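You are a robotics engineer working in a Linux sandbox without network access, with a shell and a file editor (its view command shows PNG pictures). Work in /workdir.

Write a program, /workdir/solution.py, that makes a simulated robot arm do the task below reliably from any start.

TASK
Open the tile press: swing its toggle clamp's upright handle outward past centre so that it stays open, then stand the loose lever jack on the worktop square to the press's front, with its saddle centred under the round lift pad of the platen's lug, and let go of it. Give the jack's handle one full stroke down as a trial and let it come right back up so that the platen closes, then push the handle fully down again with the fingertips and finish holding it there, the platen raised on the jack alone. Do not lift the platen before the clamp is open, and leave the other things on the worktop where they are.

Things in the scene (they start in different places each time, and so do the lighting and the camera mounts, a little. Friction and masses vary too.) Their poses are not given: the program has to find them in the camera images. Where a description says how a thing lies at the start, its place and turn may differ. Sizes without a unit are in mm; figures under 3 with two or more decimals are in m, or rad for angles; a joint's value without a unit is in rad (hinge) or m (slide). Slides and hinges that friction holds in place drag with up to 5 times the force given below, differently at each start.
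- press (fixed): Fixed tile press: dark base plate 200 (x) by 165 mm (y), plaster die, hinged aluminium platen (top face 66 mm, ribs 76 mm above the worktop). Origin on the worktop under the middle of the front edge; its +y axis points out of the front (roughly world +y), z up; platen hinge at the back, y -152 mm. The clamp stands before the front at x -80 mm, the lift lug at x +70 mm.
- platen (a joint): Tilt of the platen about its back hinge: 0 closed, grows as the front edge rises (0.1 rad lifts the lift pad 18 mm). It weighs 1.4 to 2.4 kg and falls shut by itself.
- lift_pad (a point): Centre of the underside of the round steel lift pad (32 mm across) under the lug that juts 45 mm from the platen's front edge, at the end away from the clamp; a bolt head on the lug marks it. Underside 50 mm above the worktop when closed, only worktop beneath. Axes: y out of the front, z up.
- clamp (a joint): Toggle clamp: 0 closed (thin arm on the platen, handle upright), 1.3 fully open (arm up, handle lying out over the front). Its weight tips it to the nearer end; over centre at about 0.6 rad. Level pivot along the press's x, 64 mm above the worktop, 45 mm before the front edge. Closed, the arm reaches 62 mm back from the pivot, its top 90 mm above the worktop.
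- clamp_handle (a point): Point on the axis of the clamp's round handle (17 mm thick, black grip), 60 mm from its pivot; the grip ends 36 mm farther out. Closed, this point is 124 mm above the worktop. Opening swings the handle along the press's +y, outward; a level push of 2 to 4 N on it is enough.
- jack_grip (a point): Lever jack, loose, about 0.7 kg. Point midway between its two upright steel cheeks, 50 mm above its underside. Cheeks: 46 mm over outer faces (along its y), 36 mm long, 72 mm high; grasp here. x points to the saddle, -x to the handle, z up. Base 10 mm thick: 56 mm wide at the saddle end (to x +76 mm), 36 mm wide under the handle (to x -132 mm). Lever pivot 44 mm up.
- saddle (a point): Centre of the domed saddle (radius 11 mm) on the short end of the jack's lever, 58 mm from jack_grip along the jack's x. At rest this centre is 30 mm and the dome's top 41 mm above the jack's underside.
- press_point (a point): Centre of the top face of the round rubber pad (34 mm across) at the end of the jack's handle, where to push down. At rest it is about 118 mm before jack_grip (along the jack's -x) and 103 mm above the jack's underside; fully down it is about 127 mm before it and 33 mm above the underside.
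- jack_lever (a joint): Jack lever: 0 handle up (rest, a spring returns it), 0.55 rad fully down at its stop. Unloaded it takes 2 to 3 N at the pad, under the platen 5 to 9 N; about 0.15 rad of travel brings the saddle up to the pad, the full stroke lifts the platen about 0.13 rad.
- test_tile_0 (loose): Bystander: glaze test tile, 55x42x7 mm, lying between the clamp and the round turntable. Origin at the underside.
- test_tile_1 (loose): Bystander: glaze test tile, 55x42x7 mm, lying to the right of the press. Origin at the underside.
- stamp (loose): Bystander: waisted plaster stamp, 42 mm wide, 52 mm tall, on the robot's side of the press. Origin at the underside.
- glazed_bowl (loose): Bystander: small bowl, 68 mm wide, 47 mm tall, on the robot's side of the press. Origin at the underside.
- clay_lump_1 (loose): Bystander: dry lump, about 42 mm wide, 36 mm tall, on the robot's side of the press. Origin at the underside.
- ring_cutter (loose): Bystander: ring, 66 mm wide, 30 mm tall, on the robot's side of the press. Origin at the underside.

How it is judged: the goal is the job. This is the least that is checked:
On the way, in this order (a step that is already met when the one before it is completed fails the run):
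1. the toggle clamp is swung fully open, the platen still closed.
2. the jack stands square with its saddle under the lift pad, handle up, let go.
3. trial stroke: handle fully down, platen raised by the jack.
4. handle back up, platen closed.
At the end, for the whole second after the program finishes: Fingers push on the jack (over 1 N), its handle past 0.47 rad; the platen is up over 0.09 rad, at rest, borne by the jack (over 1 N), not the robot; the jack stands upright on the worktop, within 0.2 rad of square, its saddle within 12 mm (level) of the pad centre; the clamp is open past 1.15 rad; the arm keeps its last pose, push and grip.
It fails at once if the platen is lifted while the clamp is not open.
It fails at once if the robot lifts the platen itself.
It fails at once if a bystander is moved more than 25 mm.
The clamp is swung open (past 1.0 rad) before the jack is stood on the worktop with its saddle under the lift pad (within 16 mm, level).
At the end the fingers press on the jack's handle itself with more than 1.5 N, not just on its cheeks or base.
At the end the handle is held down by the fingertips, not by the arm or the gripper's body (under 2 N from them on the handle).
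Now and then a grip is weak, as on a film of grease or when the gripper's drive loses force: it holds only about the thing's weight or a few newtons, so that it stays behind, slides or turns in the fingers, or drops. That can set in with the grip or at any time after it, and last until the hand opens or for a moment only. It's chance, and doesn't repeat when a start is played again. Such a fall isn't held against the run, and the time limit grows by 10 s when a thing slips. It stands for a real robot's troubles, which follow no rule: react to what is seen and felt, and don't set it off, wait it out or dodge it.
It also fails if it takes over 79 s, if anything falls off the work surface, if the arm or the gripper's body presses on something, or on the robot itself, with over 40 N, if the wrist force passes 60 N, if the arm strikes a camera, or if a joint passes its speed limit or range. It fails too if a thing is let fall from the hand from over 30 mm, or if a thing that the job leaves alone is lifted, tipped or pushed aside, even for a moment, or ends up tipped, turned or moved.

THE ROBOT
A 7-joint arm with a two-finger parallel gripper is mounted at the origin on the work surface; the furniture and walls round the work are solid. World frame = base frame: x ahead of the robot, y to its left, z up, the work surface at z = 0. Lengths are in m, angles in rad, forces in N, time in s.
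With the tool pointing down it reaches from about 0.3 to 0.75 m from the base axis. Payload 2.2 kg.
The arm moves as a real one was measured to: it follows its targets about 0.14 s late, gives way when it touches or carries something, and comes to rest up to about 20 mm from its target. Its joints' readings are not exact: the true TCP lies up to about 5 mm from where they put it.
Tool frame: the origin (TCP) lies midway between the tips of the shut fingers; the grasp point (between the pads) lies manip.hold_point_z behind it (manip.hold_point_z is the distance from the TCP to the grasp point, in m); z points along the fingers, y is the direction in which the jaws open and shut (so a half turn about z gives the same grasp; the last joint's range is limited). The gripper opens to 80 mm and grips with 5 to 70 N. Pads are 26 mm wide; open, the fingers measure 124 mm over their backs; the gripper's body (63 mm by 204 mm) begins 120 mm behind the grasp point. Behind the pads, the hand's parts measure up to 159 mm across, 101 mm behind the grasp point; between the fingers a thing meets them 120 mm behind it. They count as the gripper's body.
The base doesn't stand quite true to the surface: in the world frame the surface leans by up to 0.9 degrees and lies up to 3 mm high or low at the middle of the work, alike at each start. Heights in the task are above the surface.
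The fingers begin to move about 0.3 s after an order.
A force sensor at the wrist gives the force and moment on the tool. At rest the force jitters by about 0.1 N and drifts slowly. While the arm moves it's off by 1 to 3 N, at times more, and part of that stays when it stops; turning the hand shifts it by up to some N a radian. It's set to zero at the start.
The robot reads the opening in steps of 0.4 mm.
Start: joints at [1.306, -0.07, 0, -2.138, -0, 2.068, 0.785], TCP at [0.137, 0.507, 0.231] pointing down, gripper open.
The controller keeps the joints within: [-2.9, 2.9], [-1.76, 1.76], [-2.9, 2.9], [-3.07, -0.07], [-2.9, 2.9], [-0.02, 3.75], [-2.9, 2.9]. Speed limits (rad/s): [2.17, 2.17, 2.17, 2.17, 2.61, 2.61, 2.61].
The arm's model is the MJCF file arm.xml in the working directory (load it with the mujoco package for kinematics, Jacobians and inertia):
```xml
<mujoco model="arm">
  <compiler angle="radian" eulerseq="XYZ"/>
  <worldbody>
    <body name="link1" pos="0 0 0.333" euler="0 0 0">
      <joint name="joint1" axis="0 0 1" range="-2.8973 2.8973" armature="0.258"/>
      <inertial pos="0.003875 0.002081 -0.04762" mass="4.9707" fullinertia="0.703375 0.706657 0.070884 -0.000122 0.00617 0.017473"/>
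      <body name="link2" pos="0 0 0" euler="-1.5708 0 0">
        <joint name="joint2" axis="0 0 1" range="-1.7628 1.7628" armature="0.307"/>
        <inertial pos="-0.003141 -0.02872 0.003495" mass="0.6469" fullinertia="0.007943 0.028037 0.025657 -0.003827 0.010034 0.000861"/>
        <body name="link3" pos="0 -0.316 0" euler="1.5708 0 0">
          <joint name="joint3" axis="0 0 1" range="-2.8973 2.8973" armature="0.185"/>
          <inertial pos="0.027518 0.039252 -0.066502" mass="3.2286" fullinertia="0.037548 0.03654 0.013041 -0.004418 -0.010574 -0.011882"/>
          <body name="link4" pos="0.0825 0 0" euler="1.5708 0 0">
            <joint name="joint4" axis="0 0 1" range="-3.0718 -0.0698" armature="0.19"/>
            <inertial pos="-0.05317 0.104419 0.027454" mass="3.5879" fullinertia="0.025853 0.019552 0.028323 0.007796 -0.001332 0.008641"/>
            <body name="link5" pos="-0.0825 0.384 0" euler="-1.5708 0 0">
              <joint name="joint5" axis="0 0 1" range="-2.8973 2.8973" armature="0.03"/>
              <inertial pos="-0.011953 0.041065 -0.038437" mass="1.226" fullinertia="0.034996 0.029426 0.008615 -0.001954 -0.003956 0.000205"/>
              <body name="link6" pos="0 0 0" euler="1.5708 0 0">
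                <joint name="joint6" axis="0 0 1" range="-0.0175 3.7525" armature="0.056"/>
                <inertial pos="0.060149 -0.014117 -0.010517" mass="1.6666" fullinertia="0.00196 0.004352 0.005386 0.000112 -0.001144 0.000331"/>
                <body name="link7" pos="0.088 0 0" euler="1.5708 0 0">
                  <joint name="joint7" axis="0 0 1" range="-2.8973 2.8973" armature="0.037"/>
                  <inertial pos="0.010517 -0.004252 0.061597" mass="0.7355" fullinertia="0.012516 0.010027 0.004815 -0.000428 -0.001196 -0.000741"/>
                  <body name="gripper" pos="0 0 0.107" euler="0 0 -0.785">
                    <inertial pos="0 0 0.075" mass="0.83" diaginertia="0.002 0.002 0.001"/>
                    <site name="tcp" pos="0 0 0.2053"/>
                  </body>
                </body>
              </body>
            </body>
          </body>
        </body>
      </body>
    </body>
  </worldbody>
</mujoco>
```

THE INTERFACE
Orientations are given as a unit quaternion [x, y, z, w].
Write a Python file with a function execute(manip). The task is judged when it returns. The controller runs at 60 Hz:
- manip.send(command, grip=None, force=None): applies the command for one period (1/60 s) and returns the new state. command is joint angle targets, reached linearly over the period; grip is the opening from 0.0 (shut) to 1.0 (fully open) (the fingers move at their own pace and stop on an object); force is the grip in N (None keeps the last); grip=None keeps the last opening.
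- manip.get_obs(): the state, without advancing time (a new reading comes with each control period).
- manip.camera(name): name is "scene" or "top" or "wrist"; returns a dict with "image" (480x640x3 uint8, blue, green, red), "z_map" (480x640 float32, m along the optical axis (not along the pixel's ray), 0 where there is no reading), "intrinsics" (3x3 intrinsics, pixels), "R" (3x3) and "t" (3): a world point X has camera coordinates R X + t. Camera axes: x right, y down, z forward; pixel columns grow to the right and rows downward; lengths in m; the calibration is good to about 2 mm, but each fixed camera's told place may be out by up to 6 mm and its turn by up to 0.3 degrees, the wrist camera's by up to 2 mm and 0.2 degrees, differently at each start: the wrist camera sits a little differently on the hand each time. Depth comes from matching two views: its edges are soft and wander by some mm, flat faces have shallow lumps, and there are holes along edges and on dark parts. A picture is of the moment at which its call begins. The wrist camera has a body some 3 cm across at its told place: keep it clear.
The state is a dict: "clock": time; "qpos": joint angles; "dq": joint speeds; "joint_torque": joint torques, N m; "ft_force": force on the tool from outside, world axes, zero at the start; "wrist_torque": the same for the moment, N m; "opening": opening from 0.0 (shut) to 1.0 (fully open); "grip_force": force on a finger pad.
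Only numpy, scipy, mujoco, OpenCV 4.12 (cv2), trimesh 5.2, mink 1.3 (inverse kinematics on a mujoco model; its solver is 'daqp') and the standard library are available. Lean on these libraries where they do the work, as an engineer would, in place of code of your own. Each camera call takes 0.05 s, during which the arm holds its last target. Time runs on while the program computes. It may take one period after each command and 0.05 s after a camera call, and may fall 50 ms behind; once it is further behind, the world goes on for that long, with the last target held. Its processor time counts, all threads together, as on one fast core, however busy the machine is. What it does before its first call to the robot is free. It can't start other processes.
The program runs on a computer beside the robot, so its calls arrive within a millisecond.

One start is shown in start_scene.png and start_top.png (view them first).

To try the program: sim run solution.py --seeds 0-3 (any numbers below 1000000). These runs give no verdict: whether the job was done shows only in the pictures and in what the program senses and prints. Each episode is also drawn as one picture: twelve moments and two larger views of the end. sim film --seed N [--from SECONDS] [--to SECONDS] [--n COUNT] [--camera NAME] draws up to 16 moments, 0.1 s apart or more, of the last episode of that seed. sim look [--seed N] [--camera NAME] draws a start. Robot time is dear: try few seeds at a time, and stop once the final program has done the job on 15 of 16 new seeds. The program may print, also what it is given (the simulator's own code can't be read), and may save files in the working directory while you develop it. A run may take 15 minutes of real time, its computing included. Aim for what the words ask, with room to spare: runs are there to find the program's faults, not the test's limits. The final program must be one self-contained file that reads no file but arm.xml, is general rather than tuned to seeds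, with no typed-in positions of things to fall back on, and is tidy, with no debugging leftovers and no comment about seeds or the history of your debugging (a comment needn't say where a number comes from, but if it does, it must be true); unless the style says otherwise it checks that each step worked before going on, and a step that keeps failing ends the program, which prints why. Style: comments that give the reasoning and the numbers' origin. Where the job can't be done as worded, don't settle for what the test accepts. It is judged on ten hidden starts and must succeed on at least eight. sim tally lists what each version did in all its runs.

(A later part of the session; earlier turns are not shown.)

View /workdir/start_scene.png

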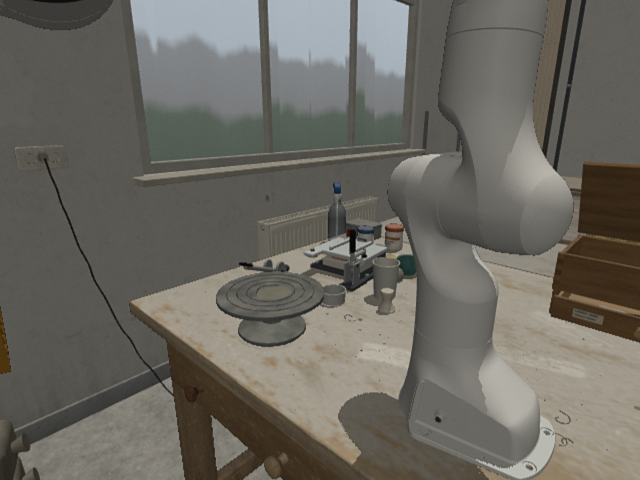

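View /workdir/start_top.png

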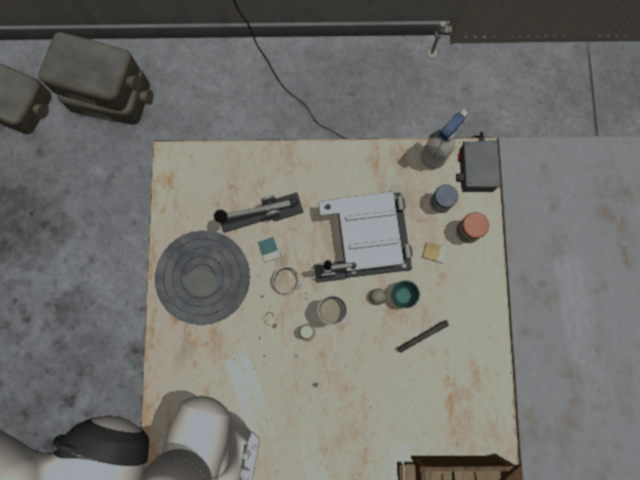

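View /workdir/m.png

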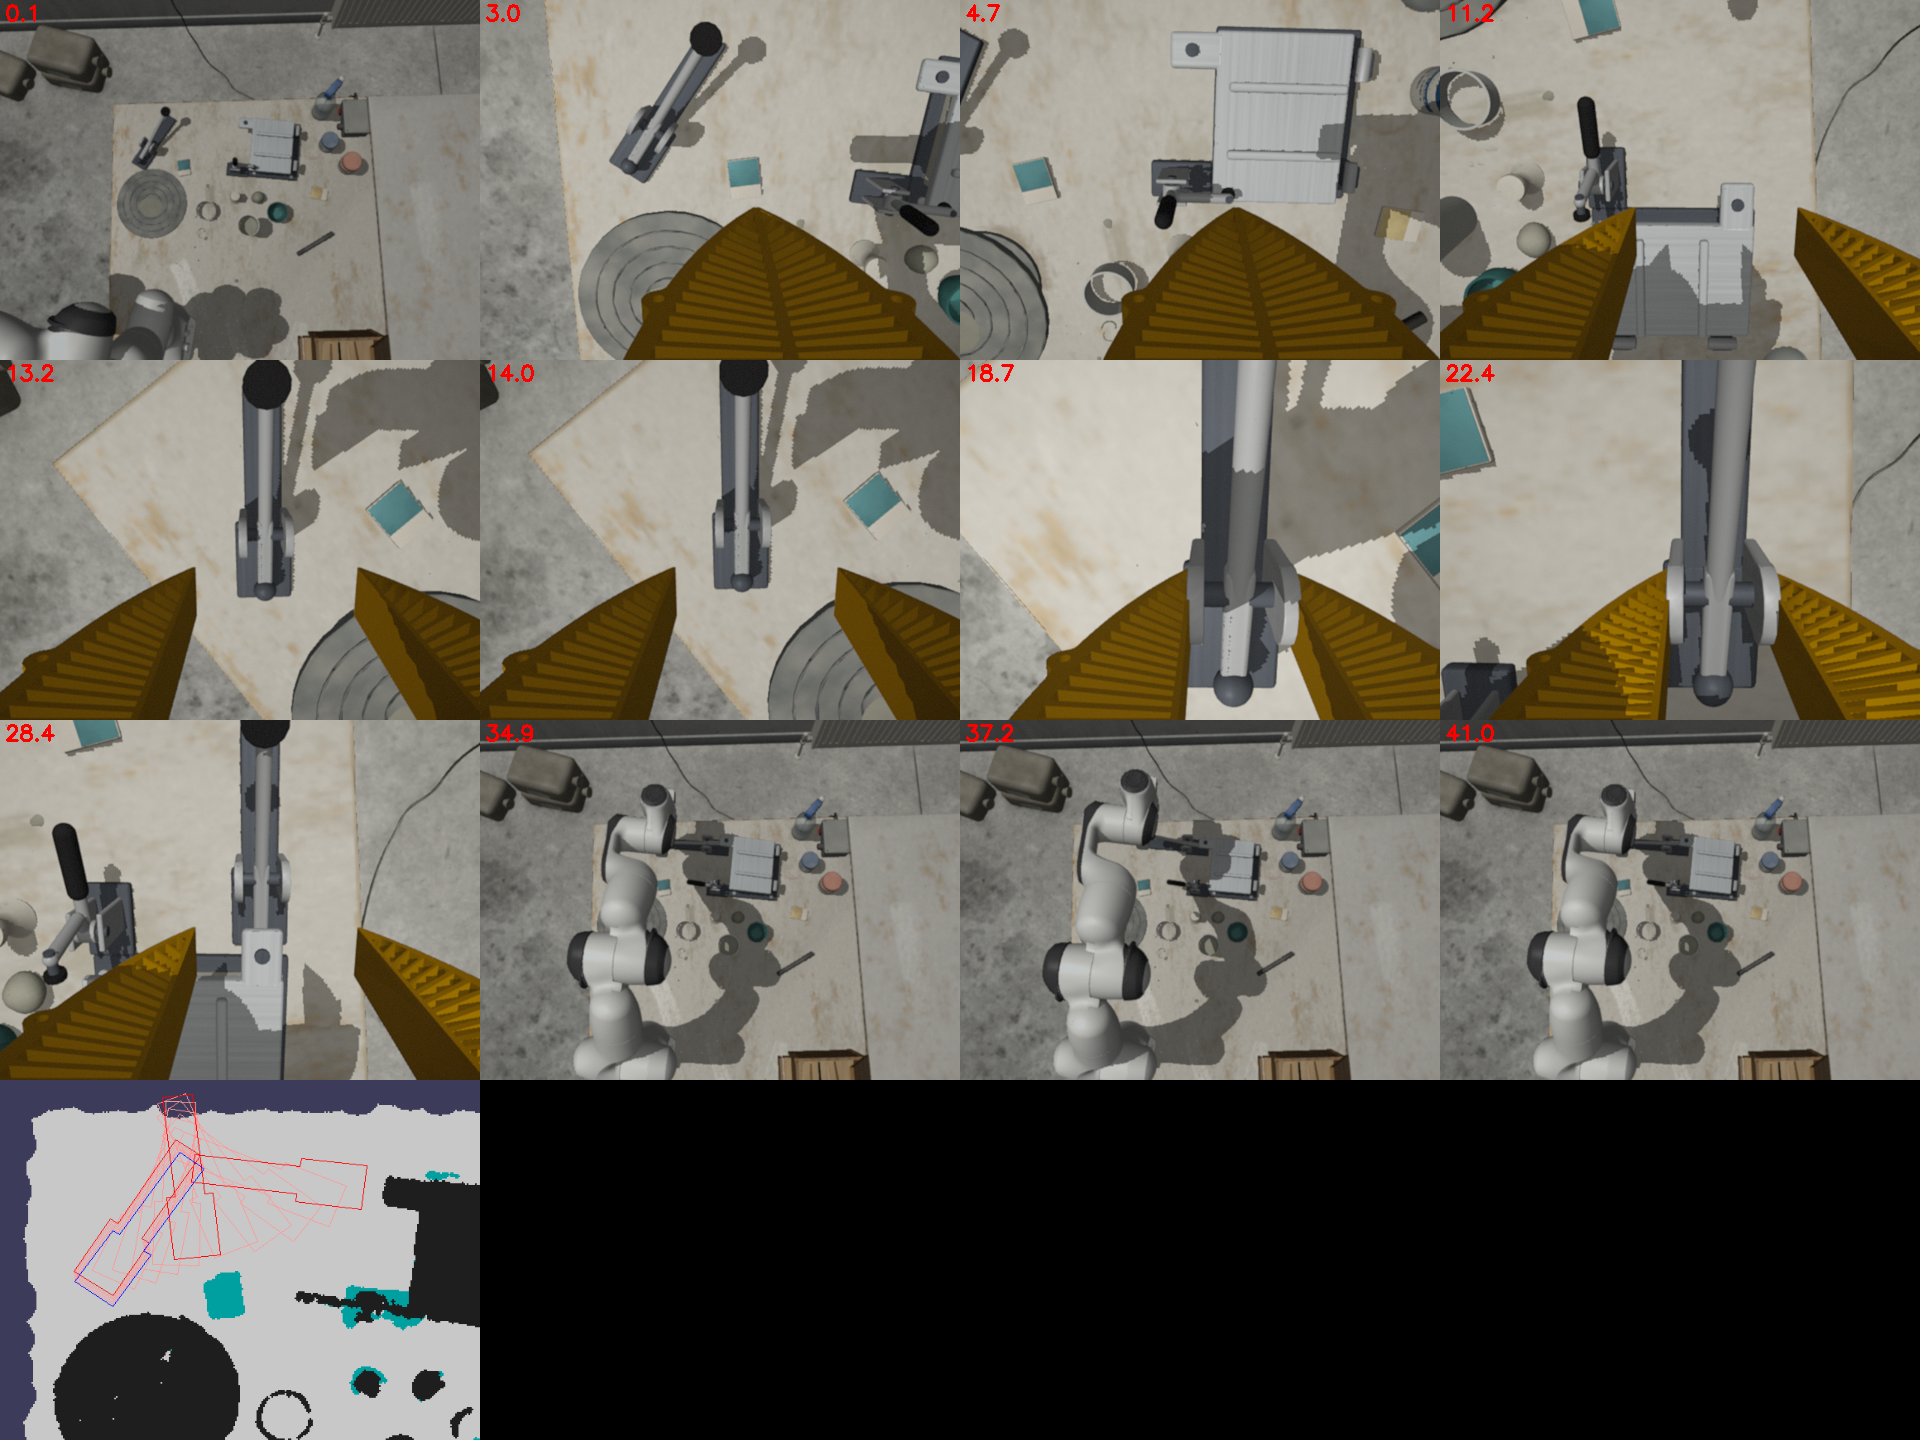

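```bash
cd /workdir; python lg.py d/r_1799216962.29.pkl 16 20.5 6 | cut -c1-170; cat > ov.py <<'E'
from show import *
import pickle,sys
np.set_printoptions(precision=4,suppress=True,linewidth=200)
def wire():
    t=np.linspace(0,2*np.pi,40);W=[]
    W.append(np.array([(76,28,10),(-4,28,10),(-4,18,10),(-132,18,10),(-132,-18,10),(-4,-18,10),(-4,-28,10),(76,-28,10),(76,28,10)]))
    for y in (-23,-15,15,23): W.append(np.c_[18*np.cos(t/2),t*0+y,54+18*np.sin(t/2)])
    W.append(np.c_[58+11*np.cos(t),11*np.sin(t),t*0+30]);W.append(np.c_[-117+17*np.cos(t)*np.cos(.36),17*np.sin(t),103-17*np.cos(t)*np.sin(.36)])
    for y in (-6,6): W.append(np.array([(-112,y,90),(0,y,44),(52,y,28)]))
    return [w/1000 for w in W]
def overlay(v,j):
    c=v.shot;im=cv2.resize(np.clip(c['image']*1.7,0,255).astype('u1'),None,fx=2,fy=2,interpolation=cv2.INTER_CUBIC)
    for w in wire():
        U=(unlevelled(to_table(w,j),v.plane)@c['R'].T+c['t'])@c['intrinsics'].T;cv2.polylines(im,[((U[:,:2]/U[:,2:]*2+.5)*8).astype('i4')],False,(0,0,255),1,cv2.LINE_AA,3)
    return im[:,560:900]
if __name__=='__main__':
  rows=[]
  for f in sys.argv[1:]:
    D=pickle.load(open(f,'rb'));T=np.array([l[0]['clock'] for l in D['log']]);ims=[]
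    for t,nm,c in [s for s in D['shots'] if s[1]=='wrist'][3:]:
        o,ref,hand,names=D['log'][np.searchsorted(T,t)-1];v=View(Fake(c),'wrist');flip=np.pi if len(ims)==0 and 0 else None
        best=None
        for flip in (0,np.pi):
            P=v.points;p=np.abs(to_local(P,hand[[0,1,3]]))
            if hand[2]<.1: P=P[(p[:,0]>.02)|(p[:,1]<.02)]
            j=fit(P,jack_shape,np.r_[hand[:2],hand[3]-flip,(hand[2]-.031 if hand[2]<.1 else 0),0,0])
            if j is not None:
                n=(abs(jack_shape(to_local(P,j)))<.002).sum()
                if best is None or n>best[0]: best=(n,j)
        if best is None: continue
        j=best[1];print(round(t,1),j,hand);ims.append(overlay(v,j))
    rows.append(np.hstack((ims+[ims[0]*0]*6)[:6]))
  cv2.imwrite('m.png',np.vstack(rows))
E
python ov.py d/r_1799216942.67.pkl d/r_1799216962.29.pkl
```

View /workdir/m.png

```text
16.03 [651.9  78.5  32.0 -87.6  -0.0] e [ 0.8  0.1  0.8 -0.1 -0.0] F [0.6 0.6 0.1] M [ 13.7 -12.1  -0.2] 80.1 0 settle/grasp/put_in
16.13 [651.7  78.5  31.8 -87.6  -0.0] e [ 0.6  0.1  0.7 -0.1 -0.0] F [0.7 0.6 0.0] M [ 14.1 -13.5  -1.2] 80.1 0 hold/fingers/grasp
16.23 [651.4  78.5  31.6 -87.6  -0.0] e [ 0.3  0.1  0.5 -0.1 -0.0] F [0.3 0.6 0.0] M [ 13.4 -11.6  -0.7] 80.1 0 hold/fingers/grasp
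16.33 [651.2  78.5  31.5 -87.6  -0.0] e [ 0.1  0.0  0.3 -0.1 -0.0] F [ 0.6  0.5 -0.1] M [ 14.3 -12.1  -0.8] 80.1 0 hold/fingers/grasp
16.43 [651.1  78.5  31.4 -87.6  -0.0] e [ 0.1  0.1  0.3 -0.1 -0.0] F [ 0.5  0.6 -0.0] M [ 12.9 -13.0  -0.8] 78.7 0 hold/fingers/grasp
16.53 [651.1  78.5  31.4 -87.6  -0.0] e [ 0.0  0.1  0.2 -0.0 -0.0] F [ 0.6  0.5 -0.0] M [ 14.1 -13.2   0.3] 70.8 0 hold/fingers/grasp
16.63 [651.0  78.5  31.4 -87.6   0.0] e [-0.0  0.1  0.2 -0.0  0.0] F [0.7 0.6 0.1] M [ 14.3 -11.8  -1.5] 61.2 0 hold/fingers/grasp
16.73 [651.0  78.5  31.3 -87.6   0.0] e [-0.1  0.1  0.2 -0.0  0.0] F [0.5 0.6 0.0] M [ 13.7 -13.9  -0.3] 51.2 0 hold/fingers/grasp
16.83 [650.9  78.5  31.3 -87.6   0.0] e [-0.1  0.1  0.1 -0.0  0.0] F [0.1 0.4 1.1] M [11.1  1.8 -2.1] 43.6 65 hold/fingers/grasp
16.93 [650.9  78.5  31.3 -87.6   0.0] e [-0.1  0.1  0.1 -0.0  0.0] F [0.2 0.4 0.9] M [10.9  0.2 -1.1] 43.6 65 hold/fingers/grasp
17.23 [650.9  78.5  31.3 -87.6   0.0] e [-0.1  0.1  0.1 -0.0  0.0] F [0.7 0.5 0.2] M [ 11.4 -17.9  -3.9] 44.0 38 move/carry/put_in
17.33 [650.9  78.5  31.3 -87.6   0.0] e [-0.1  0.1 -0.5 -0.0  0.0] F [ 0.8  0.6 -0.3] M [ 11.9 -21.1  -4.6] 44.0 38 move/carry/put_in
17.43 [650.9  78.5  31.5 -87.6   0.0] e [-0.2  0.1 -2.9 -0.0  0.0] F [ 1.4  0.6 -4.0] M [ 15.1 -41.1  -0.5] 44.0 38 move/carry/put_in
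17.53 [650.1  78.5  33.6 -87.6   0.0] e [-0.9  0.1 -5.6 -0.0  0.0] F [ 1.1  1.2 -4.3] M [ 12.2 -35.0  -0.5] 44.0 38 move/carry/put_in
17.63 [650.0  78.7  41.5 -87.6   0.0] e [-1.0  0.3 -3.6  0.0  0.0] F [ 1.0 -0.1 -3.8] M [ 12.2 -22.3  -1.6] 43.6 38 move/carry/put_in
17.73 [649.9  79.0  50.9 -87.5   0.0] e [-1.0  0.5  0.9  0.0  0.0] F [ 1.2  0.4 -2.4] M [ 10.9 -13.3  -1.1] 42.9 38 move/carry/put_in
17.83 [649.9  79.1  55.1 -87.5   0.0] e [-1.0  0.6  2.7  0.0  0.0] F [ 0.6  0.6 -1.2] M [13.4 -5.1 -1.4] 42.6 38 move/carry/put_in
17.93 [649.9  79.1  55.2 -87.5   0.0] e [-1.0  0.6  2.1  0.0  0.0] F [ 0.8  0.7 -0.8] M [ 14.3 -12.5  -0.6] 42.6 38 move/carry/put_in
18.16 [649.9  79.1  55.2 -87.5   0.1] e [-1.0  0.6  2.1  0.0  0.1] F [0.5 0.7 0.2] M [12.5 -6.8 -1.4] 42.6 38 move/set_down/put_in
18.26 [649.9  79.0  55.2 -87.5   0.1] e [-0.0 -0.0 -0.0  0.0  0.1] F [0.1 0.5 3.3] M [11.1 11.9 -1.0] 42.6 38 hold/fingers/put_in
18.36 [650.0  79.1  55.2 -87.5   0.1] e [0.1 0.0 0.0 0.0 0.1] F [-0.6 -0.1  2.7] M [-5.2 32.4  1.3] 42.6 38 hold/fingers/put_in
18.46 [650.0  79.1  55.2 -87.5   0.1] e [0.1 0.0 0.0 0.0 0.1] F [-0.7 -0.1  2.9] M [-8.3 32.1 -1.8] 42.6 38 hold/fingers/put_in
18.56 [650.0  79.1  55.3 -87.5   0.2] e [0.1 0.0 0.1 0.0 0.2] F [0.2 0.1 1.3] M [-0.5  0.2 -2.9] 44.0 14 hold/fingers/put_in
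18.66 [649.9  79.1  55.0 -87.5   0.2] e [-0.0  0.0 -0.2  0.1  0.2] F [ 0.6  0.7 -0.1] M [ 13.2 -12.5   0.3] 51.9 0 hold/fingers/put_in
18.76 [649.6  79.1  54.4 -87.5   0.1] e [-0.3  0.1 -0.8  0.1  0.1] F [ 0.7  0.7 -0.1] M [ 14.6 -11.7  -0.1] 61.5 0 hold/fingers/put_in
18.86 [649.6  79.3  54.3 -87.5   0.1] e [-0.3  0.2 -0.9  0.1  0.1] F [0.5 0.6 0.0] M [ 13.6 -13.0  -1.6] 71.6 0 hold/fingers/put_in
18.96 [649.7  79.4  54.4 -87.5   0.1] e [-0.2  0.3 -0.8  0.1  0.1] F [0.7 0.6 0.0] M [ 12.7 -13.7  -1.9] 78.7 0 hold/fingers/put_in
19.06 [649.8  79.4  54.4 -87.5   0.2] e [-0.1  0.4 -0.8  0.1  0.2] F [ 0.7  0.6 -0.0] M [ 13.5 -12.4  -0.2] 79.8 0 hold/fingers/put_in
19.16 [649.9  79.5  54.4 -87.5   0.2] e [ 0.0  0.4 -0.9  0.1  0.2] F [0.6 0.6 0.2] M [ 13.4 -11.4  -1.9] 80.1 0 move/rise/put_in
19.26 [650.1  79.5  54.7 -87.5   0.2] e [ 0.2  0.5 -3.1  0.1  0.2] F [ 0.2  0.4 -1.1] M [13.5 -6.3 -1.5] 80.1 0 move/rise/put_in
19.36 [651.8  79.6  59.7 -87.6   0.1] e [ 1.9  0.5 -8.9  0.0  0.1] F [ 0.5  0.8 -2.2] M [ 15.8 -13.9   0.4] 80.1 0 move/rise/put_in
19.46 [651.9  79.8  78.1 -87.6   0.1] e [  2.0   0.7 -10.8  -0.0   0.1] F [ 0.3  1.4 -2.7] M [ 15.4 -16.8  -1.4] 80.1 0 move/rise/put_in
19.56 [651.3  80.2 109.9 -87.6   0.1] e [ 1.4  1.2 -3.6 -0.0  0.1] F [1.0 0.4 0.6] M [ 15.9 -15.2  -0.6] 80.1 0 move/rise/put_in
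19.66 [649.0  79.9 141.1 -87.6   0.0] e [-0.9  0.8  2.6 -0.0  0.0] F [0.2 0.3 1.7] M [11.8 -8.6 -0.6] 80.1 0 move/rise/put_in
19.76 [647.5  79.4 163.3 -87.6  -0.0] e [-2.3  0.3  0.0 -0.0 -0.0] F [-0.4  0.7 -0.7] M [13.6 -5.0 -2.0] 80.1 0 move/rise/put_in
19.86 [649.0  79.2 182.2 -87.6  -0.0] e [-0.9  0.2 -2.3 -0.0 -0.0] F [0.8 0.3 0.2] M [ 13.1 -11.4  -1.9] 80.1 0 move/rise/put_in
19.96 [650.9  79.2 198.6 -87.6   0.0] e [ 1.0  0.1  2.1 -0.0  0.0] F [1.1 0.3 2.0] M [ 13.2 -17.3  -1.2] 80.1 0 move/rise/put_in
20.06 [650.6  79.1 204.1 -87.6   0.0] e [ 0.8  0.1  4.2 -0.0  0.0] F [1.1 0.4 0.8] M [ 14.6 -14.8  -0.5] 80.1 0 move/rise/put_in
20.16 [648.9  78.9 200.8 -87.6  -0.0] e [-1.0 -0.2  0.8 -0.0 -0.0] F [0.6 0.6 0.2] M [14.5 -5.4 -1.1] 80.1 0 move/find_jack/place_jack
20.26 [648.6  78.7 197.7 -87.6  -0.0] e [-1.2 -0.4 -2.3 -0.0 -0.0] F [ 0.9  0.8 -0.4] M [ 15.7 -15.5  -2.1] 80.1 0 move/find_jack/place_jack
20.36 [649.2  78.7 197.7 -87.6  -0.0] e [-0.6 -0.3 -2.3 -0.1 -0.0] F [0.7 0.6 0.2] M [ 15.9 -13.7  -0.5] 80.1 0 move/find_jack/place_jack
20.46 [649.5  78.8 197.8 -87.6  -0.0] e [-0.4 -0.3 -2.2 -0.1 -0.0] F [0.8 0.7 0.3] M [ 13.9 -13.3  -1.9] 80.1 0 move/find_jack/place_jack
14.0 [ 0.5792  0.0635 -3.7471  0.0001  0.002  -0.002 ] [ 0.5809  0.0616  0.2012 -0.6263 -0.0009]
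18.7 [ 0.5778  0.0614 -3.7545  0.0207 -0.0014  0.0133] [ 0.5765  0.0635  0.0518 -0.6057  0.0038]
22.4 [ 0.6631 -0.1428 -1.6882  0.0203  0.      0.0144] [ 0.6616 -0.1453  0.0524  1.4623  0.0027]
28.4 [ 0.6536 -0.2069 -1.6856  0.0001  0.0013 -0.0053] [ 0.6543 -0.2094  0.1987  1.4504  0.0004]
13.7 [ 0.6509  0.0786 -4.6653  0.0001  0.0017 -0.0011] [ 0.6474  0.0768  0.2    -1.4682 -0.0002]
18.1 [ 0.6509  0.0746 -1.4906  0.0101 -0.0019 -0.0373] [ 0.6499  0.0791  0.0552 -1.5277  0.0008]
20.7 [ 0.6499  0.0786 -4.6629 -0.      0.001   0.0025] [ 0.6499  0.0788  0.1982 -1.5292 -0.0006]
25.0 [ 0.6476  0.0755 -4.6707  0.0203 -0.0021  0.0183] [ 0.6479  0.0782  0.0516 -1.5283  0.0001]
28.7 [ 0.6471 -0.1131 -1.6829  0.0199 -0.0029  0.0068] [ 0.6467 -0.1155  0.0533  1.4576 -0.0012]
35.9 [ 0.6397 -0.1764 -1.6862  0.0001  0.0013  0.0032] [ 0.6407 -0.1778  0.1995  1.4531  0.0006]
```

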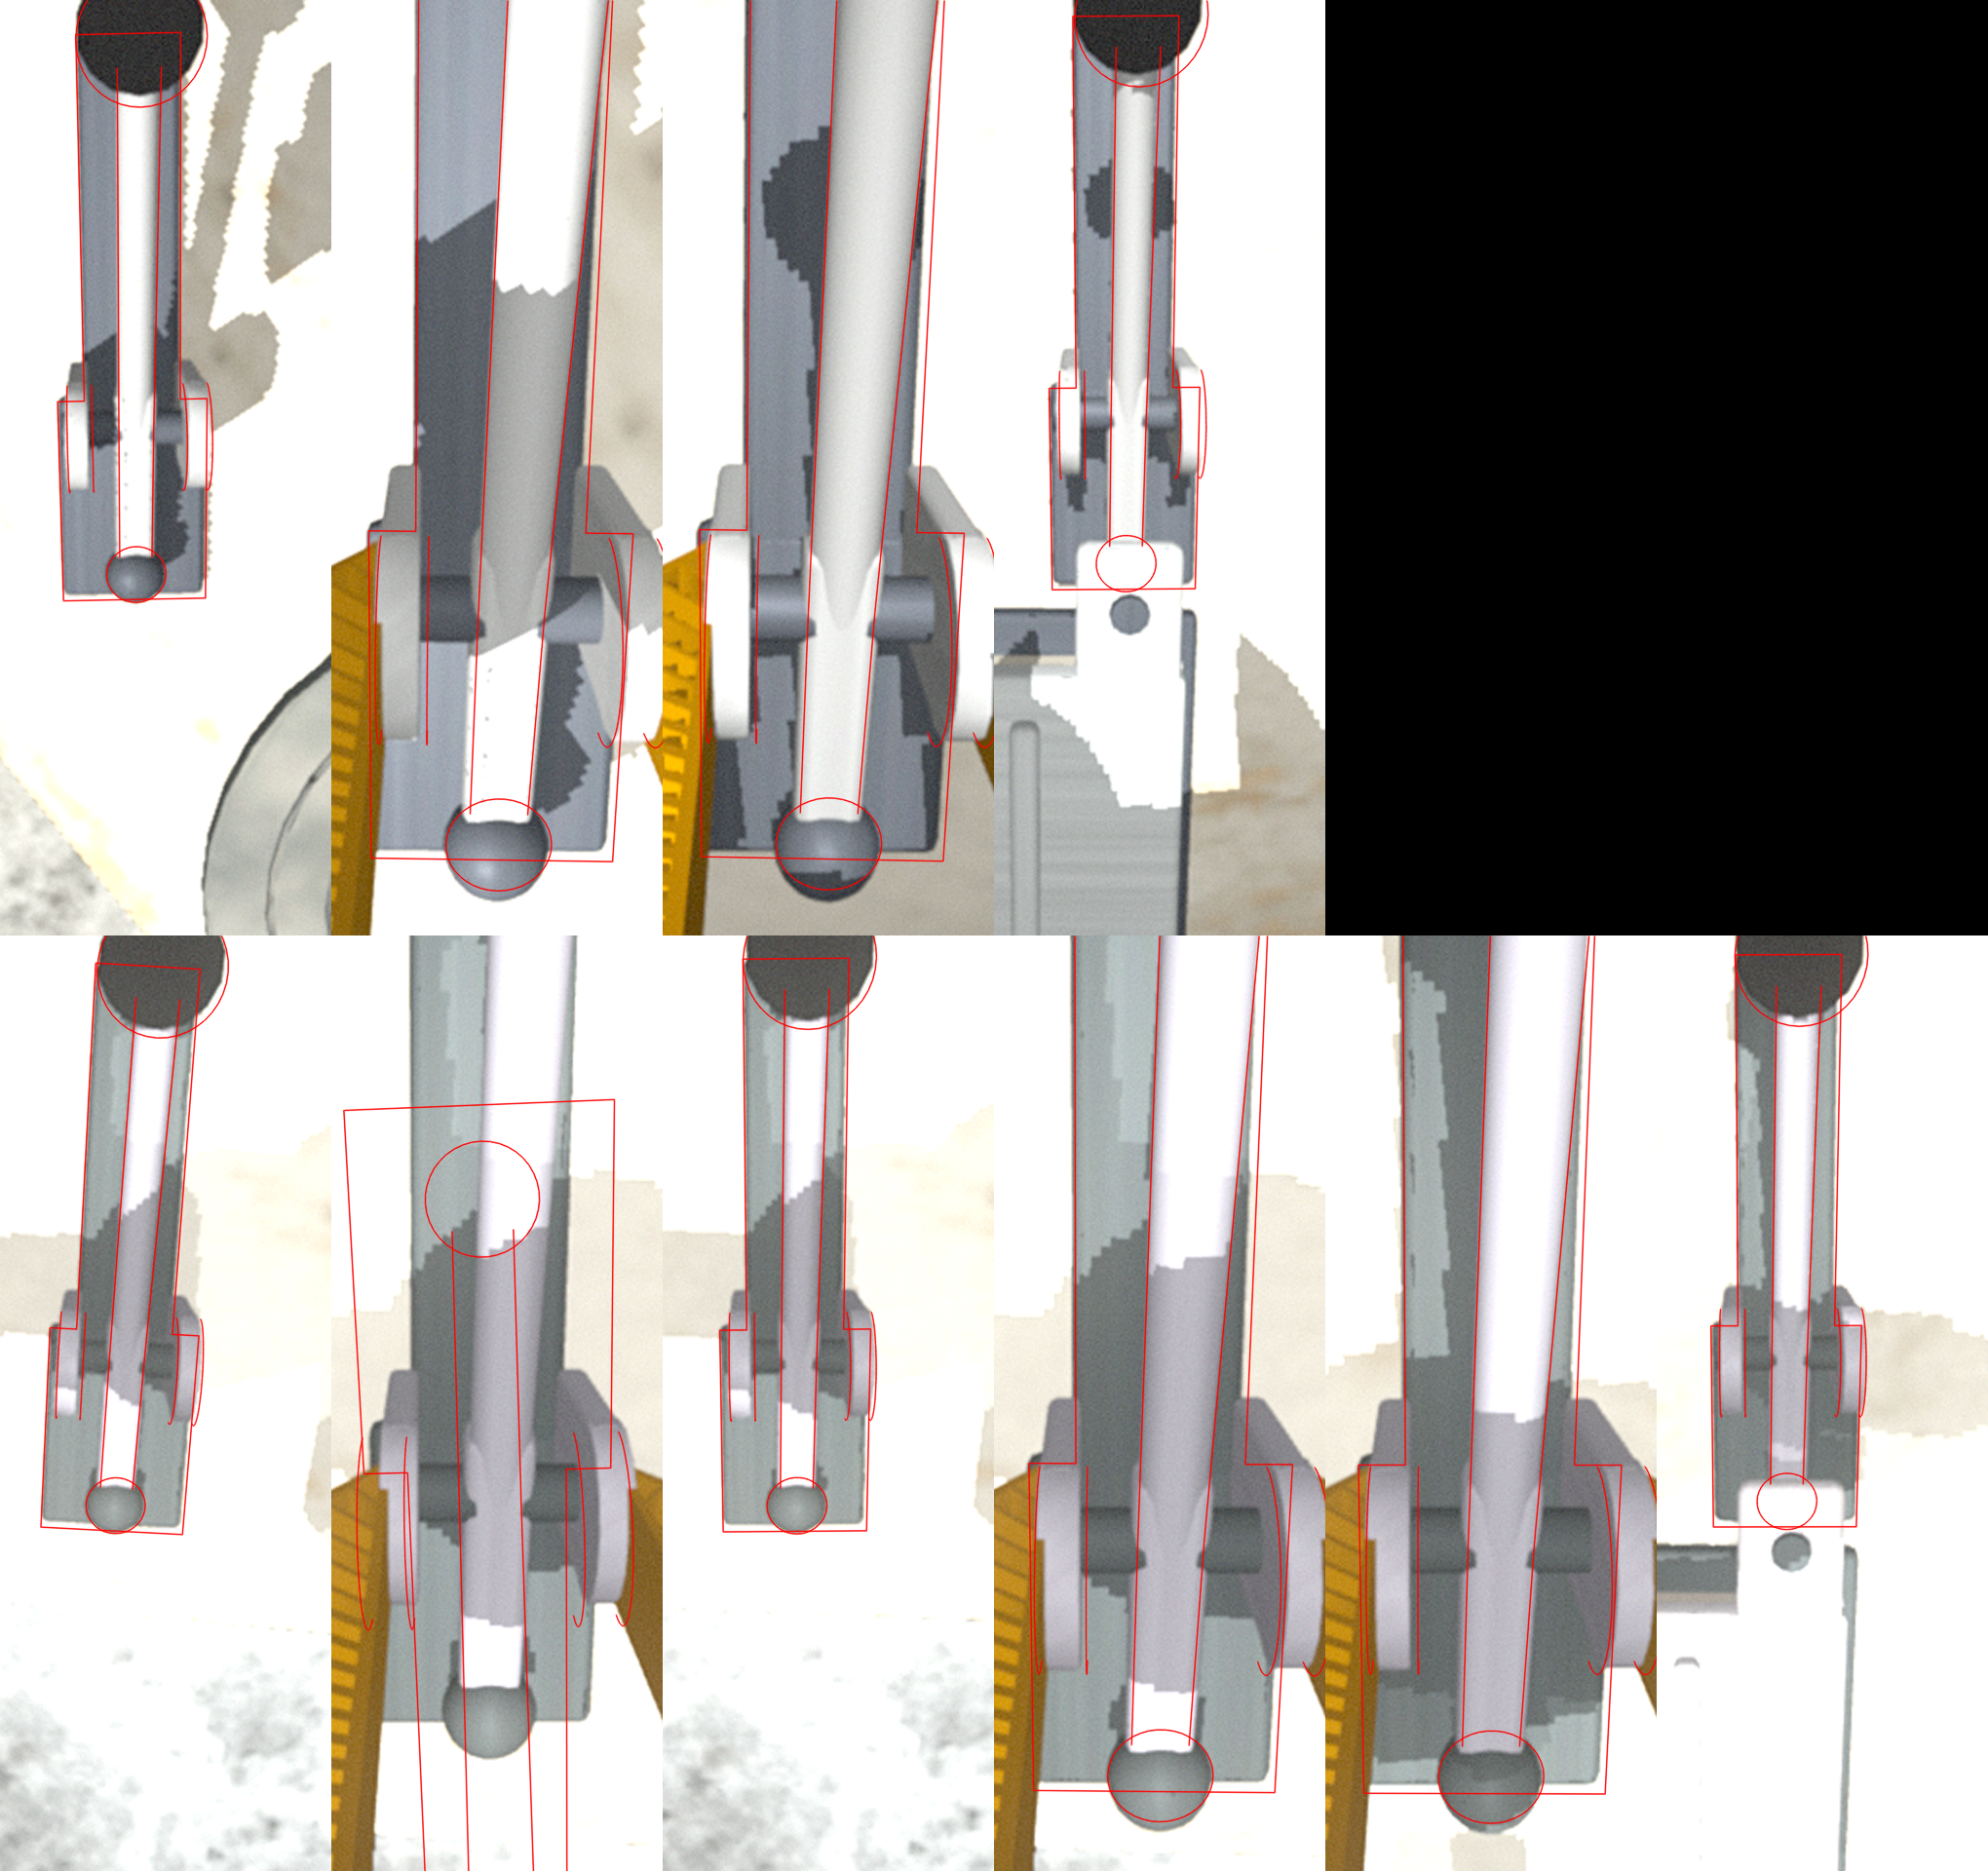

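```bash
cd /workdir; python - <<'E'
s=open('solution.py').read()
def rep(a,b):
    global s
    assert s.count(a)==1,(s.count(a),a)
    s=s.replace(a,b)
def between(a,b,new):
    global s
    i=s.index(a);j=s.index(b,i);s=s[:i]+new+s[j:]
rep('''TRAVEL_HEIGHT = 0.20   # fingertips clear the upright clamp handle (160 mm)
''','''OVER_CLAMP = 0.20      # the fingertips clear the upright clamp handle (160 mm)
TRAVEL_HEIGHT = 0.16   # they clear the open clamp's arm (about 135 mm) and the jack (110 mm)
''')
rep("ATTEMPTS = 4","ATTEMPTS = 5")
rep("box(p, (-18, 15, 0), (18, 23, 54)), disc(p, (0, 15, 54), (0, 23, 54), 18)","box(p, (-18, 17, 0), (18, 23, 54)), disc(p, (0, 17, 54), (0, 23, 54), 18)")
rep("(0, 15, 44), 6)","(0, 17, 44), 6)")
rep("(-112, 0, 90)","(-112, 0, 89)")
rep("disc(p, (-117, 0, 103), (-120.5, 0, 93.6), 17)","disc(p, (-118, 0, 103), (-121.5, 0, 93.6), 17)")
rep('''    return pose if np.mean(np.abs(result.fun) < 0.002) > 0.7 else None
''','''    # In a wrong fit much of the thing lies beside the shape instead of on it.
    distances = np.abs(shape(to_local(points, pose)))
    return pose if np.sum(distances < 0.003) > 0.7 * np.sum(distances < 0.018) else None
''')
rep('''def platen_heights(view, press):
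    """Height of the platen's front part over its hinge distance: changes as its tilt does."""''','''def handle_angle(view, jack):
    """How far the jack's lever is from its rest, by the slope of the handle's rod."""
    p = to_local(view.points, jack) - LEVER_PIVOT
    p = p[(np.abs(p[:, 0] + 0.06) < 0.03) & (np.abs(p[:, 1]) < 0.003) & (np.abs(p[:, 2] - 0.02) < 0.04)]
    if len(p) < 30:
        raise Failure("the jack's handle can't be seen")
    return np.median(np.arctan2(45, 112) - np.arctan2(p[:, 2] - 0.006, -p[:, 0]))  # as in jack_shape


def platen_tilt(view, press):
    """The platen's tilt, up to an offset that the camera's height error causes."""''')
s=s.replace("platen_heights","platen_tilt")
rep('''        self.history.append((q, speed))
''','''        acceleration = np.clip((speed - self.history[-1][1]) / DT, -6, 6)
        self.history.append((q, speed))
''')
rep('''        drag = (self.JOINT_DAMPING + J.T @ self.TCP_DAMPING @ J) @ speed + 0.8 * self.FRICTION * np.tanh(speed / 0.01)
''','''        torque = (self.planned.get_inertia_matrix() @ acceleration
                  + (self.JOINT_DAMPING + J.T @ self.TCP_DAMPING @ J) @ speed
                  + 0.8 * self.FRICTION * np.tanh(speed / 0.01))
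''')
rep('''        command = q + np.linalg.solve(stiffness, drag) + self.GAIN * error + self.RATE_GAIN * rate_error + self.integral
''','''        command = (q + np.linalg.solve(stiffness, torque)
                   + self.GAIN * error + self.RATE_GAIN * rate_error + self.integral)
''')
rep('''    def moment(self):
        return (np.mean(self.wrenches, 0) - self.zero)[3:]

''','')
rep("return (np.mean(self.wrenches, 0) - self.zero)[:3]","return np.mean(self.forces, 0) - self.zero")
rep("self.zero = np.mean(self.wrenches, 0)","self.zero = np.mean(self.forces, 0)")
rep("self.wrenches = deque(maxlen=5)\n        self.zero = np.zeros(6)","self.forces, self.zero = deque(maxlen=5), np.zeros(3)")
rep('self.wrenches.append(np.r_[self.state["ft_force"], self.state["wrist_torque"]])','self.forces.append(self.state["ft_force"])')
rep("self.opening, self.squeeze = 1.0, GRIP_FORCE","self.opening = 1.0")
rep("self.opening, self.squeeze)","self.opening, GRIP_FORCE)")
rep("turn_speed=1.6","turn_speed=1.4")
rep("self.pose[3:]], 0.25)","self.pose[3:]], 0.2)")
between("# ---------------------------------------------------------------------------- the job","def execute",'''# ---------------------------------------------------------------------------- the job

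class Job:
    def __init__(self, manip):
        press_finder = Finder("press", press_shape, 0.21, np.radians(np.arange(-30, 31, 3)))
        self.jack_finder = Finder("jack", jack_shape, 0.16, np.radians(np.arange(0, 360, 6)))
        self.manip = manip
        self.top = View(manip, "top")
        self.press = self.press_from_top = press_finder.find(self.top)
        self.platen_shut = platen_tilt(self.top, self.press)
        self.jack = self.jack_finder.find(self.top)
        self.arm = Arm(manip)
        # The wrist turns less than a full circle, so the jack is gripped with the camera over
        # its saddle (flip 0) or over its handle (flip pi), whichever leaves room for the turn.
        # The 0.4 rad keeps the grasp away from the near end of the last joint's range.
        self.flip = 0.0 if wrap(self.jack[2] - self.square_yaw() - 0.4) > 0 else np.pi
        self.worktop = self.skew = self.way_in = self.held = None

    def run(self):
        views = self.survey()
        self.open_clamp()
        self.plan_place(views)
        self.place_jack()
        self.stroke_down("trial stroke")
        self.stroke_up()
        self.stroke_down("final stroke")

    def say(self, text):
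        print(f"{self.arm.state['clock']:5.1f} s  {text}")

    def square_yaw(self):
        return self.press[2] - np.pi / 2

    # The press and its clamp

    def survey(self):
        """Look over the ground between the jack and the press, then measure the press."""
        self.arm.opening = 0.0
        front = to_table((0.03, 0.15, 0), self.press)
        views = [self.arm.look_at((front[:2] + self.jack[:2]) / 2, 0.0, 0.33),
                 self.arm.look_at(self.press, self.press[2], 0.30)]
        self.press = fit(views[-1].points, press_shape, self.press)
        if self.press is None:
            raise Failure("the wrist camera doesn't find the press where the top camera saw it")
        return views

    def open_clamp(self):
        """Sweep the shut fingers' back along the handle's arc, 80 mm from the pivot.

        There they are beyond the clamp's arm (67 mm), which swings up behind the handle.
        """
        arm, press = self.arm, self.press
        standoff = 0.011  # the handle's radius and half a fingertip
        arc = [np.r_[to_table(CLAMP_PIVOT + turn("x", -angle) @ (0, -standoff, 0.080), press), press[2], 0]
               for angle in np.linspace(-0.28, CLAMP_OPEN, 17)]
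        for _ in range(ATTEMPTS):
            arm.move(np.r_[arc[0][:2], OVER_CLAMP, arc[0][3:]], 0.25)
            if arm.move(arc[0], 0.12, stop=arm.pushes(8)):
                arm.move(arc, 0.08, stop=arm.pushes(12))
            arm.rise(OVER_CLAMP)
            view = arm.look()
            angle = clamp_angle(view, press)
            self.say(f"clamp at {angle:.2f} rad")
            if angle > CLAMP_OPEN - 0.12:
                self.clamp_view = view
                return
        raise Failure("the clamp doesn't stay open")

    # The jack

    def plan_place(self, views):
        """Measure the lift pad, the jack and what lies about, and choose how the jack will stand."""
        arm = self.arm
        # The pad is measured from low down and with the hand turned as it will be when it puts
        # the jack in, so that the camera's and the joints' errors are much the same both times.
        arm.opening = 1.0
        arm.move(np.r_[to_table((BOLT[0], 0.11, TRAVEL_HEIGHT), self.press), self.square_yaw() + self.flip, 0], 0.15)
        place_view = arm.look()
        self.press = centre_on_bolt(place_view, self.press)
        jack_view = self.find_jack()
        self.worktop = Worktop(self.top, views + [jack_view, place_view], self.jack)
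        self.skew, self.way_in = choose_stance(self.worktop, self.press)
        if self.skew:
            self.say(f"something lies at the jack's place: it will stand {self.skew:+.2f} rad from square")

    def unwrapped(self, yaw):
        """A jack yaw within the range that the wrist covers with this run's flip."""
        middle = self.square_yaw() + np.pi / 2 - self.flip
        return middle + wrap(yaw - middle)

    def find_jack(self):
        """Measure the jack from straight above its grip, with the hand turned to grasp it."""
        arm = self.arm
        for _ in range(ATTEMPTS):
            arm.move(np.r_[self.jack[:2], TRAVEL_HEIGHT, self.unwrapped(self.jack[2]) + self.flip, 0], 0.3)
            view = arm.look()
            jack = fit(view.points, jack_shape, np.r_[self.jack[:3], 0, 0, 0])
            if jack is None:
                self.jack = self.jack_finder.find(view, near=self.jack)
                continue
            jack[2] = self.unwrapped(jack[2])
            self.jack = jack
            if norm((jack[:3] - np.r_[arm.pose[:2], arm.pose[3] - self.flip]) * TURN_LENGTH) < 0.025:
                return view
        raise Failure("the jack can't be measured")

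    def saddle_offset(self):
        """Level distance from the saddle to the lift pad's centre."""
        return norm((to_table(SADDLE, self.jack) - to_table(BOLT, self.press))[:2])

    def jack_in_place(self, slack):
        """Whether the jack stands flat and within slack (m) of where it was meant to."""
        wanted = stance(self.press, self.skew)
        miss = norm((to_table(SADDLE, self.jack) - to_table(SADDLE, wanted))[:2])
        return miss < slack and abs(self.jack[2] - wanted[2]) < 6 * slack and np.abs(self.jack[4:]).max() < 0.035

    def place_jack(self):
        for _ in range(ATTEMPTS):
            self.put_in(stance(self.press, self.skew))
            view = self.find_jack()
            if self.saddle_offset() > 0.03:
                continue
            # The jack and the bolt are in one picture now, so the camera's errors drop out.
            self.press = centre_on_bolt(view, self.press)
            self.say(f"jack let go: saddle {1000 * self.saddle_offset():.1f} mm from the pad's centre, "
                     f"{self.jack[2] - self.square_yaw():+.3f} rad from square")
            if self.jack_in_place(0.004):
                return
        raise Failure("the jack doesn't come to stand under the lift pad")

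    def put_in(self, final):
        """One try at bringing the jack to its final pose. Ends with the hand open above it."""
        arm = self.arm
        entry = drawn_back(final, *self.way_in)
        # A jack that is by the lug already mustn't be raised: its saddle would lift the platen.
        by_lug = self.saddle_offset() < 0.045
        if not by_lug:
            # The route ends with the base 25 mm short of the lug. The limits on the hand's
            # yaw keep the last joint within its range.
            path = self.worktop.route(self.jack[:3], drawn_back(final, 0.065, self.way_in[1]),
                                      np.array([-1.9, 3.2]) - self.flip)
        if self.grasp():
            if by_lug:
                self.slide(self.jack[:3], final)
            elif self.carry(path) and arm.move(self.hand_for(entry, CARRY_HEIGHT), 0.08, stop=self.load_changes()):
                self.slide(entry, final)
            self.set_down()
        arm.fingers(1.0)
        arm.rise()

    def hand_for(self, jack, height):
        """The hand's pose that puts the held jack level at a pose and height."""
        offset, yaw, pitch = self.held
        return np.r_[to_table(offset + (0, 0, height), jack[:3]), jack[2] + yaw, pitch]

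    def jack_in_hand(self):
        """Where the held jack is if it hasn't moved in the fingers."""
        hand = self.arm.where()
        offset, yaw, _ = self.held
        origin = hand[:3] - to_table(offset, (0, 0, hand[3] - yaw))
        return np.r_[origin[:2], hand[3] - yaw, origin[2], 0, 0]

    def grasp(self):
        arm = self.arm
        # The TCP in the jack's frame, the hand's yaw from the jack's, the pitch that levels it.
        self.held = (GRIP - (0, 0, self.manip.hold_point_z), self.flip, 0.0)
        hand = self.hand_for(np.r_[to_table(GRIP, self.jack)[:2], self.jack[2]], max(self.jack[3], 0))
        if not arm.move([hand + (0, 0, 0.09, 0, 0), hand], 0.12, stop=arm.pushes(12)):
            self.say("the fingers met something on the way down")
            return False
        arm.settle()
        arm.tare()
        arm.fingers(0.0)
        width = 0.080 * arm.state["opening"]
        if not 0.038 < width < 0.050:  # the cheeks' 46 mm, less the give of the pads
            self.say(f"the fingers closed to {1000 * width:.0f} mm, not on the cheeks")
            return False
        return True

    def still_aloft(self):
        """Measure how the jack sits in the fingers; False if it has slipped down or turned."""
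        view = self.arm.look()
        hand, expected = self.arm.where(), self.jack_in_hand()
        hand[:3] = levelled(unlevelled(hand[:3], self.arm.plane), view.plane)
        p = np.abs(to_local(view.points, hand[[0, 1, 3]]))
        jack = fit(view.points[(p[:, 0] > 0.02) | (p[:, 1] < 0.02)], jack_shape, expected)  # less the fingers
        if jack is None or abs(jack[4]) > 0.12 or to_table([NOSE, TAIL], jack)[:, 2].min() < 0.009:
            self.say("the jack has slipped")
            return False
        jack[5] = 0  # the pads fix its roll better than the picture does
        self.held = (to_local(hand[:3], jack), hand[3] - jack[2], hand[4] - np.cos(self.flip) * jack[4])
        return True

    def carry(self, path):
        """Lift the jack a little and take it along path; False if it slips on the way."""
        arm = self.arm
        arm.move(self.hand_for(path[0], CARRY_HEIGHT), 0.06)
        if not self.still_aloft():
            return False
        for a, b in zip(path, path[1:]):
            # By a tile go slowly, so that a slip is felt before the tile is dragged, and look
            # often, as a jack that only tips onto its tail hardly changes the wrist force.
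            by_tile = self.worktop.clearance(self.worktop.flat, np.linspace(a, b, 20), BASE_OUTLINE).min() < 0.002
            pace, legs = (0.07, int(norm((b - a) * TURN_LENGTH) / 0.07) + 1) if by_tile else (0.12, 1)
            for goal in np.linspace(a, b, legs + 1)[1:]:
                if not self.carry_to(goal, pace):
                    return False
        return True

    def carry_to(self, goal, pace):
        for _ in range(ATTEMPTS):
            arrived = self.arm.move(self.hand_for(goal, CARRY_HEIGHT), pace, pace / TURN_LENGTH[2],
                                    stop=self.load_changes())
            if not self.still_aloft():
                return False
            if arrived:
                return True
        self.say("the jack keeps meeting something")
        return False

    def load_changes(self):
        """A stop condition: half of the jack's 7 N is no longer carried, or it has met something."""
        arm = self.arm
        start = arm.force()
        return lambda: arm.force()[2] - start[2] > 3.5 or norm(arm.force() - start) > 8

    def slide(self, start, final):
        """Bring the jack to just above the worktop and move it in under the pad."""
        arm = self.arm
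        if arm.move(self.hand_for(start, SLIDE_HEIGHT), 0.05, stop=arm.pushes(14)):
            arm.settle()
            if arm.move(self.hand_for(final, SLIDE_HEIGHT), 0.05, 0.3, stop=arm.pushes(12)):
                arm.settle(tolerance=0.0005)

    def set_down(self):
        """Lower the hand until the worktop bears the jack's weight."""
        arm = self.arm
        drop = max(self.jack_in_hand()[3], 0) + 0.006
        arm.move(arm.pose - (0, 0, drop, 0, 0), 0.025, stop=lambda: arm.force()[2] > 0, ease=0.25)
        self.jack = self.jack_in_hand()

    # The strokes

    def fingertip(self, lever):
        """The hand's pose with the shut fingertips on the rubber pad, at a lever angle."""
        point = LEVER_PIVOT + turn("y", -lever) @ (PUSH_POINT - LEVER_PIVOT)
        point[2] += 0.010 * abs(np.tan(PAD_TILT - max(lever, 0)))  # the tips' corner, 10 mm out, touches
        return np.r_[to_table(point, self.jack[:3]), self.jack[2] + self.flip, 0]

    def hover(self, gap=0.015):
        return self.fingertip(0) + (0, 0, gap, 0, 0)

    def arc(self, start, end):
        return [self.fingertip(lever) for lever in np.linspace(start, end, 12)]

    def lever_angle(self):
        """The lever's angle by the height of the fingertips on it; 5 mm of error are 0.04 rad."""
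        levers = np.linspace(0.8, -0.2, 6)
        return np.interp(self.arm.where()[2], [self.fingertip(lever)[2] for lever in levers], levers)

    def platen_angle(self):
        return platen_tilt(View(self.manip, "top"), self.press_from_top) - self.platen_shut

    def stroke_down(self, name):
        """Push the handle along its arc to its stop and hold it there."""
        arm = self.arm
        for _ in range(ATTEMPTS):
            arm.opening = 0.0
            arm.move(self.hover(0.04), 0.15)
            if arm.state["opening"] > 0.05:
                arm.fingers(0.0)
            arm.tare()
            # Short of the stop the push is the platen's load; the stop is felt as 4 N more.
            if arm.move([self.hover()] + self.arc(0, LEVER_STOP - 0.11), 0.05, stop=arm.pushes(22)):
                load = arm.force()[2]
                arm.move(self.arc(LEVER_STOP - 0.11, LEVER_STOP + 0.15), 0.02, ease=0.2,
                         stop=lambda: arm.force()[2] > (load + 4 if self.lever_angle() > LEVER_STOP - 0.05 else 22))
            arm.hold(0.4)
            lever, push, platen = self.lever_angle(), arm.force()[2], self.platen_angle()
            self.say(f"{name}: handle at {lever:.2f} rad under {push:.1f} N, platen at {platen:.2f} rad")
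            if lever > LEVER_STOP - 0.06 and push > 5 and platen > 0.08:
                return
            self.stroke_up()
        raise Failure(f"the {name} doesn't raise the platen")

    def stroke_up(self):
        """Let the handle right up; see that it and the platen are back and the jack hasn't crept."""
        arm = self.arm
        arm.move(self.arc(np.clip(self.lever_angle(), 0, LEVER_STOP), 0) + [self.hover(0.03)], 0.06)
        for _ in range(ATTEMPTS):
            view = arm.look_at(to_table((-0.03, 0, 0), self.jack), self.jack[2] + self.flip, TRAVEL_HEIGHT)
            handle, platen = handle_angle(view, self.jack[:3]), self.platen_angle()
            self.say(f"let up: handle at {handle:.2f} rad, platen at {platen:.2f} rad")
            if handle < 0.06 and platen < 0.05:
                break
        else:
            raise Failure("the handle and the platen don't come back when the handle is let go")
        jack = fit(view.points, jack_shape, self.jack)
        self.jack = self.jack if jack is None else jack
        if jack is None or not self.jack_in_place(0.006):
            self.say("the jack has crept")
            arm.fingers(1.0)
            self.find_jack()
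            self.place_jack()


''')
rep('''    def open_clamp(self):
        """Sweep the shut fingers' back along the handle's arc, 80 mm from the pivot.

        There they are beyond the clamp's arm (67 mm), which swings up behind the handle.
''','''    def open_clamp(self):
        """Sweep the shut fingers' back along the handle's arc; return a view of the open clamp.

        At 80 mm from the pivot they are beyond the clamp's arm (67 mm), which swings up too.
''')
rep('''                self.clamp_view = view
                return
''','''                return view
''')
rep("        self.open_clamp()\n","        views.append(self.open_clamp())\n")
rep("view.points[view.points[:, 2] < 0.17], MAP_CELL)","view.points[view.points[:, 2] < CEILING], MAP_CELL)")
rep("(points[:, 2] < 0.17) & (norm","(points[:, 2] < CEILING) & (norm")
rep("height_map(points[points[:, 2] < 0.17], SEARCH_CELL)","height_map(points[points[:, 2] < CEILING], SEARCH_CELL)")
rep("np.arange(0, 0.17, SEARCH_CELL)","np.arange(0, CEILING, SEARCH_CELL)")
rep("MAP_CELL = 0.002\n","MAP_CELL = 0.002\nCEILING = 0.14  # higher points are ignored: they may be the fingers\n")
open('solution.py','w').write(s)
t=open('tail.py').read().replace(" M={s.arm.moment().round(2)}","");open('tail.py','w').write(t)
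E
sed -i '$d' t3.py; echo 'for p in [(2,.07,9,2),(2,.07,9,1),(2,.07,9,2,1.3,20),(2,.07,9,2,.7,26)]: trial(*p)' >> t3.py; python t3.py | cut -c1-220
cat > t5.py <<'E'
from show import *
import pickle,sys
np.set_printoptions(precision=4,suppress=True,linewidth=200)
for f in sys.argv[1:]:
    D=pickle.load(open(f,'rb'));T=np.array([l[0]['clock'] for l in D['log']])
    for t,nm,c in [s for s in D['shots'] if s[1]=='wrist'][3:]:
        o,ref,hand,names=D['log'][np.searchsorted(T,t)-1];v=View(Fake(c),'wrist')
        for flip in (0,np.pi):
            P=v.points;p=np.abs(to_local(P,hand[[0,1,3]]))
            if hand[2]<.1: P=P[(p[:,0]>.02)|(p[:,1]<.02)]
            j=fit(P,jack_shape,np.r_[hand[:2],hand[3]-flip,(hand[2]-.031 if hand[2]<.1 else 0),0,0])
            if j is not None:
                d=abs(jack_shape(to_local(P[P[:,2]>.005],j)));print(round(t,1),round(flip),j,round((d<.003).sum()/(d<.018).sum(),2),round(handle_angle(v,j),3))
E
python t5.py d/r_1799216942.67.pkl d/r_1799216962.29.pkl
```

```text
2 0.07 9 2 1 13 | [3.  0.2 0.4] [1.8 0.2 0.8] [1.8 0.2 0.3] [1.8 0.2 0.3] [4.3 0.3 0.9] [1.6 0.2 0.1] [0.7 0.2 0.5] [1.1 0.2 0.3] 0.55
2 0.07 9 1 1 13 | [7.2 0.2 0.8] [4.8 0.2 0.8] [2.8 0.2 0.2] [2.8 0.2 0.7] [3.1 0.2 0.6] [1.2 0.2 0.2] [1.4 0.2 0.5] [1.6 0.2 0.2] 0.56
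2 0.07 9 2 1.3 20 | [5.  0.2 0.6] [3.  0.2 0.8] [2.6 0.2 0.4] [3.3 0.2 0.5] [4.6 0.2 0.6] [1.4 0.2 0.1] [1.2 0.2 0.5] [1.4 0.2 0.3] 0.55
2 0.07 9 2 0.7 26 | [4.5 1.7 0.5] [3.8 1.7 0.3] [2.2 0.2 0.3] [2.5 0.2 0.9] [3.9 0.2 0.7] [1.4 0.2 0.4] [1.3 0.2 0.6] [1.6 0.2 0.5] 0.56
13.2 3 [ 0.5828  0.0639 -3.7141  0.0031  0.0604  0.0015] 0.82 0.096
14.0 3 [ 0.579   0.0635 -3.7493  0.0002  0.0038  0.0033] 0.99 -0.009
18.7 0 [ 0.5858  0.0568 -0.6003  0.0206  0.0045 -0.016 ] 0.71 0.604
18.7 3 [ 0.5779  0.0616 -3.7619  0.0208  0.0014  0.0212] 1.0 -0.009
22.4 0 [ 0.6631 -0.1343  1.4795  0.0202  0.0042 -0.0123] 0.72 0.605
22.4 3 [ 0.6627 -0.1428 -1.6955  0.0203  0.0032  0.0188] 1.0 -0.009
28.4 3 [ 0.6534 -0.2071 -1.6869  0.0002  0.003  -0.0055] 0.96 -0.009
13.7 3 [ 0.6509  0.0788 -4.6666  0.0001  0.0038  0.0033] 0.99 -0.007
18.1 3 [ 0.6527  0.058  -4.6926  0.0096 -0.0049 -0.0077] 0.84 0.006
20.7 3 [ 0.6501  0.0786 -4.6649  0.      0.0031  0.0042] 0.99 -0.008
25.0 0 [ 0.6488  0.068  -1.5269  0.0203  0.0049 -0.0154] 0.73 0.618
25.0 3 [ 0.6479  0.0755 -4.6756  0.0204  0.0006  0.0216] 1.0 -0.009
28.7 0 [ 0.6473 -0.1044  1.4776  0.0199  0.0052 -0.0148] 0.72 0.613
28.7 3 [ 0.6469 -0.1132 -1.6876  0.02   -0.0004  0.0128] 1.0 -0.008
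35.9 3 [ 0.6397 -0.1767 -1.6833  0.0001  0.003   0.0016] 0.96 -0.007
```

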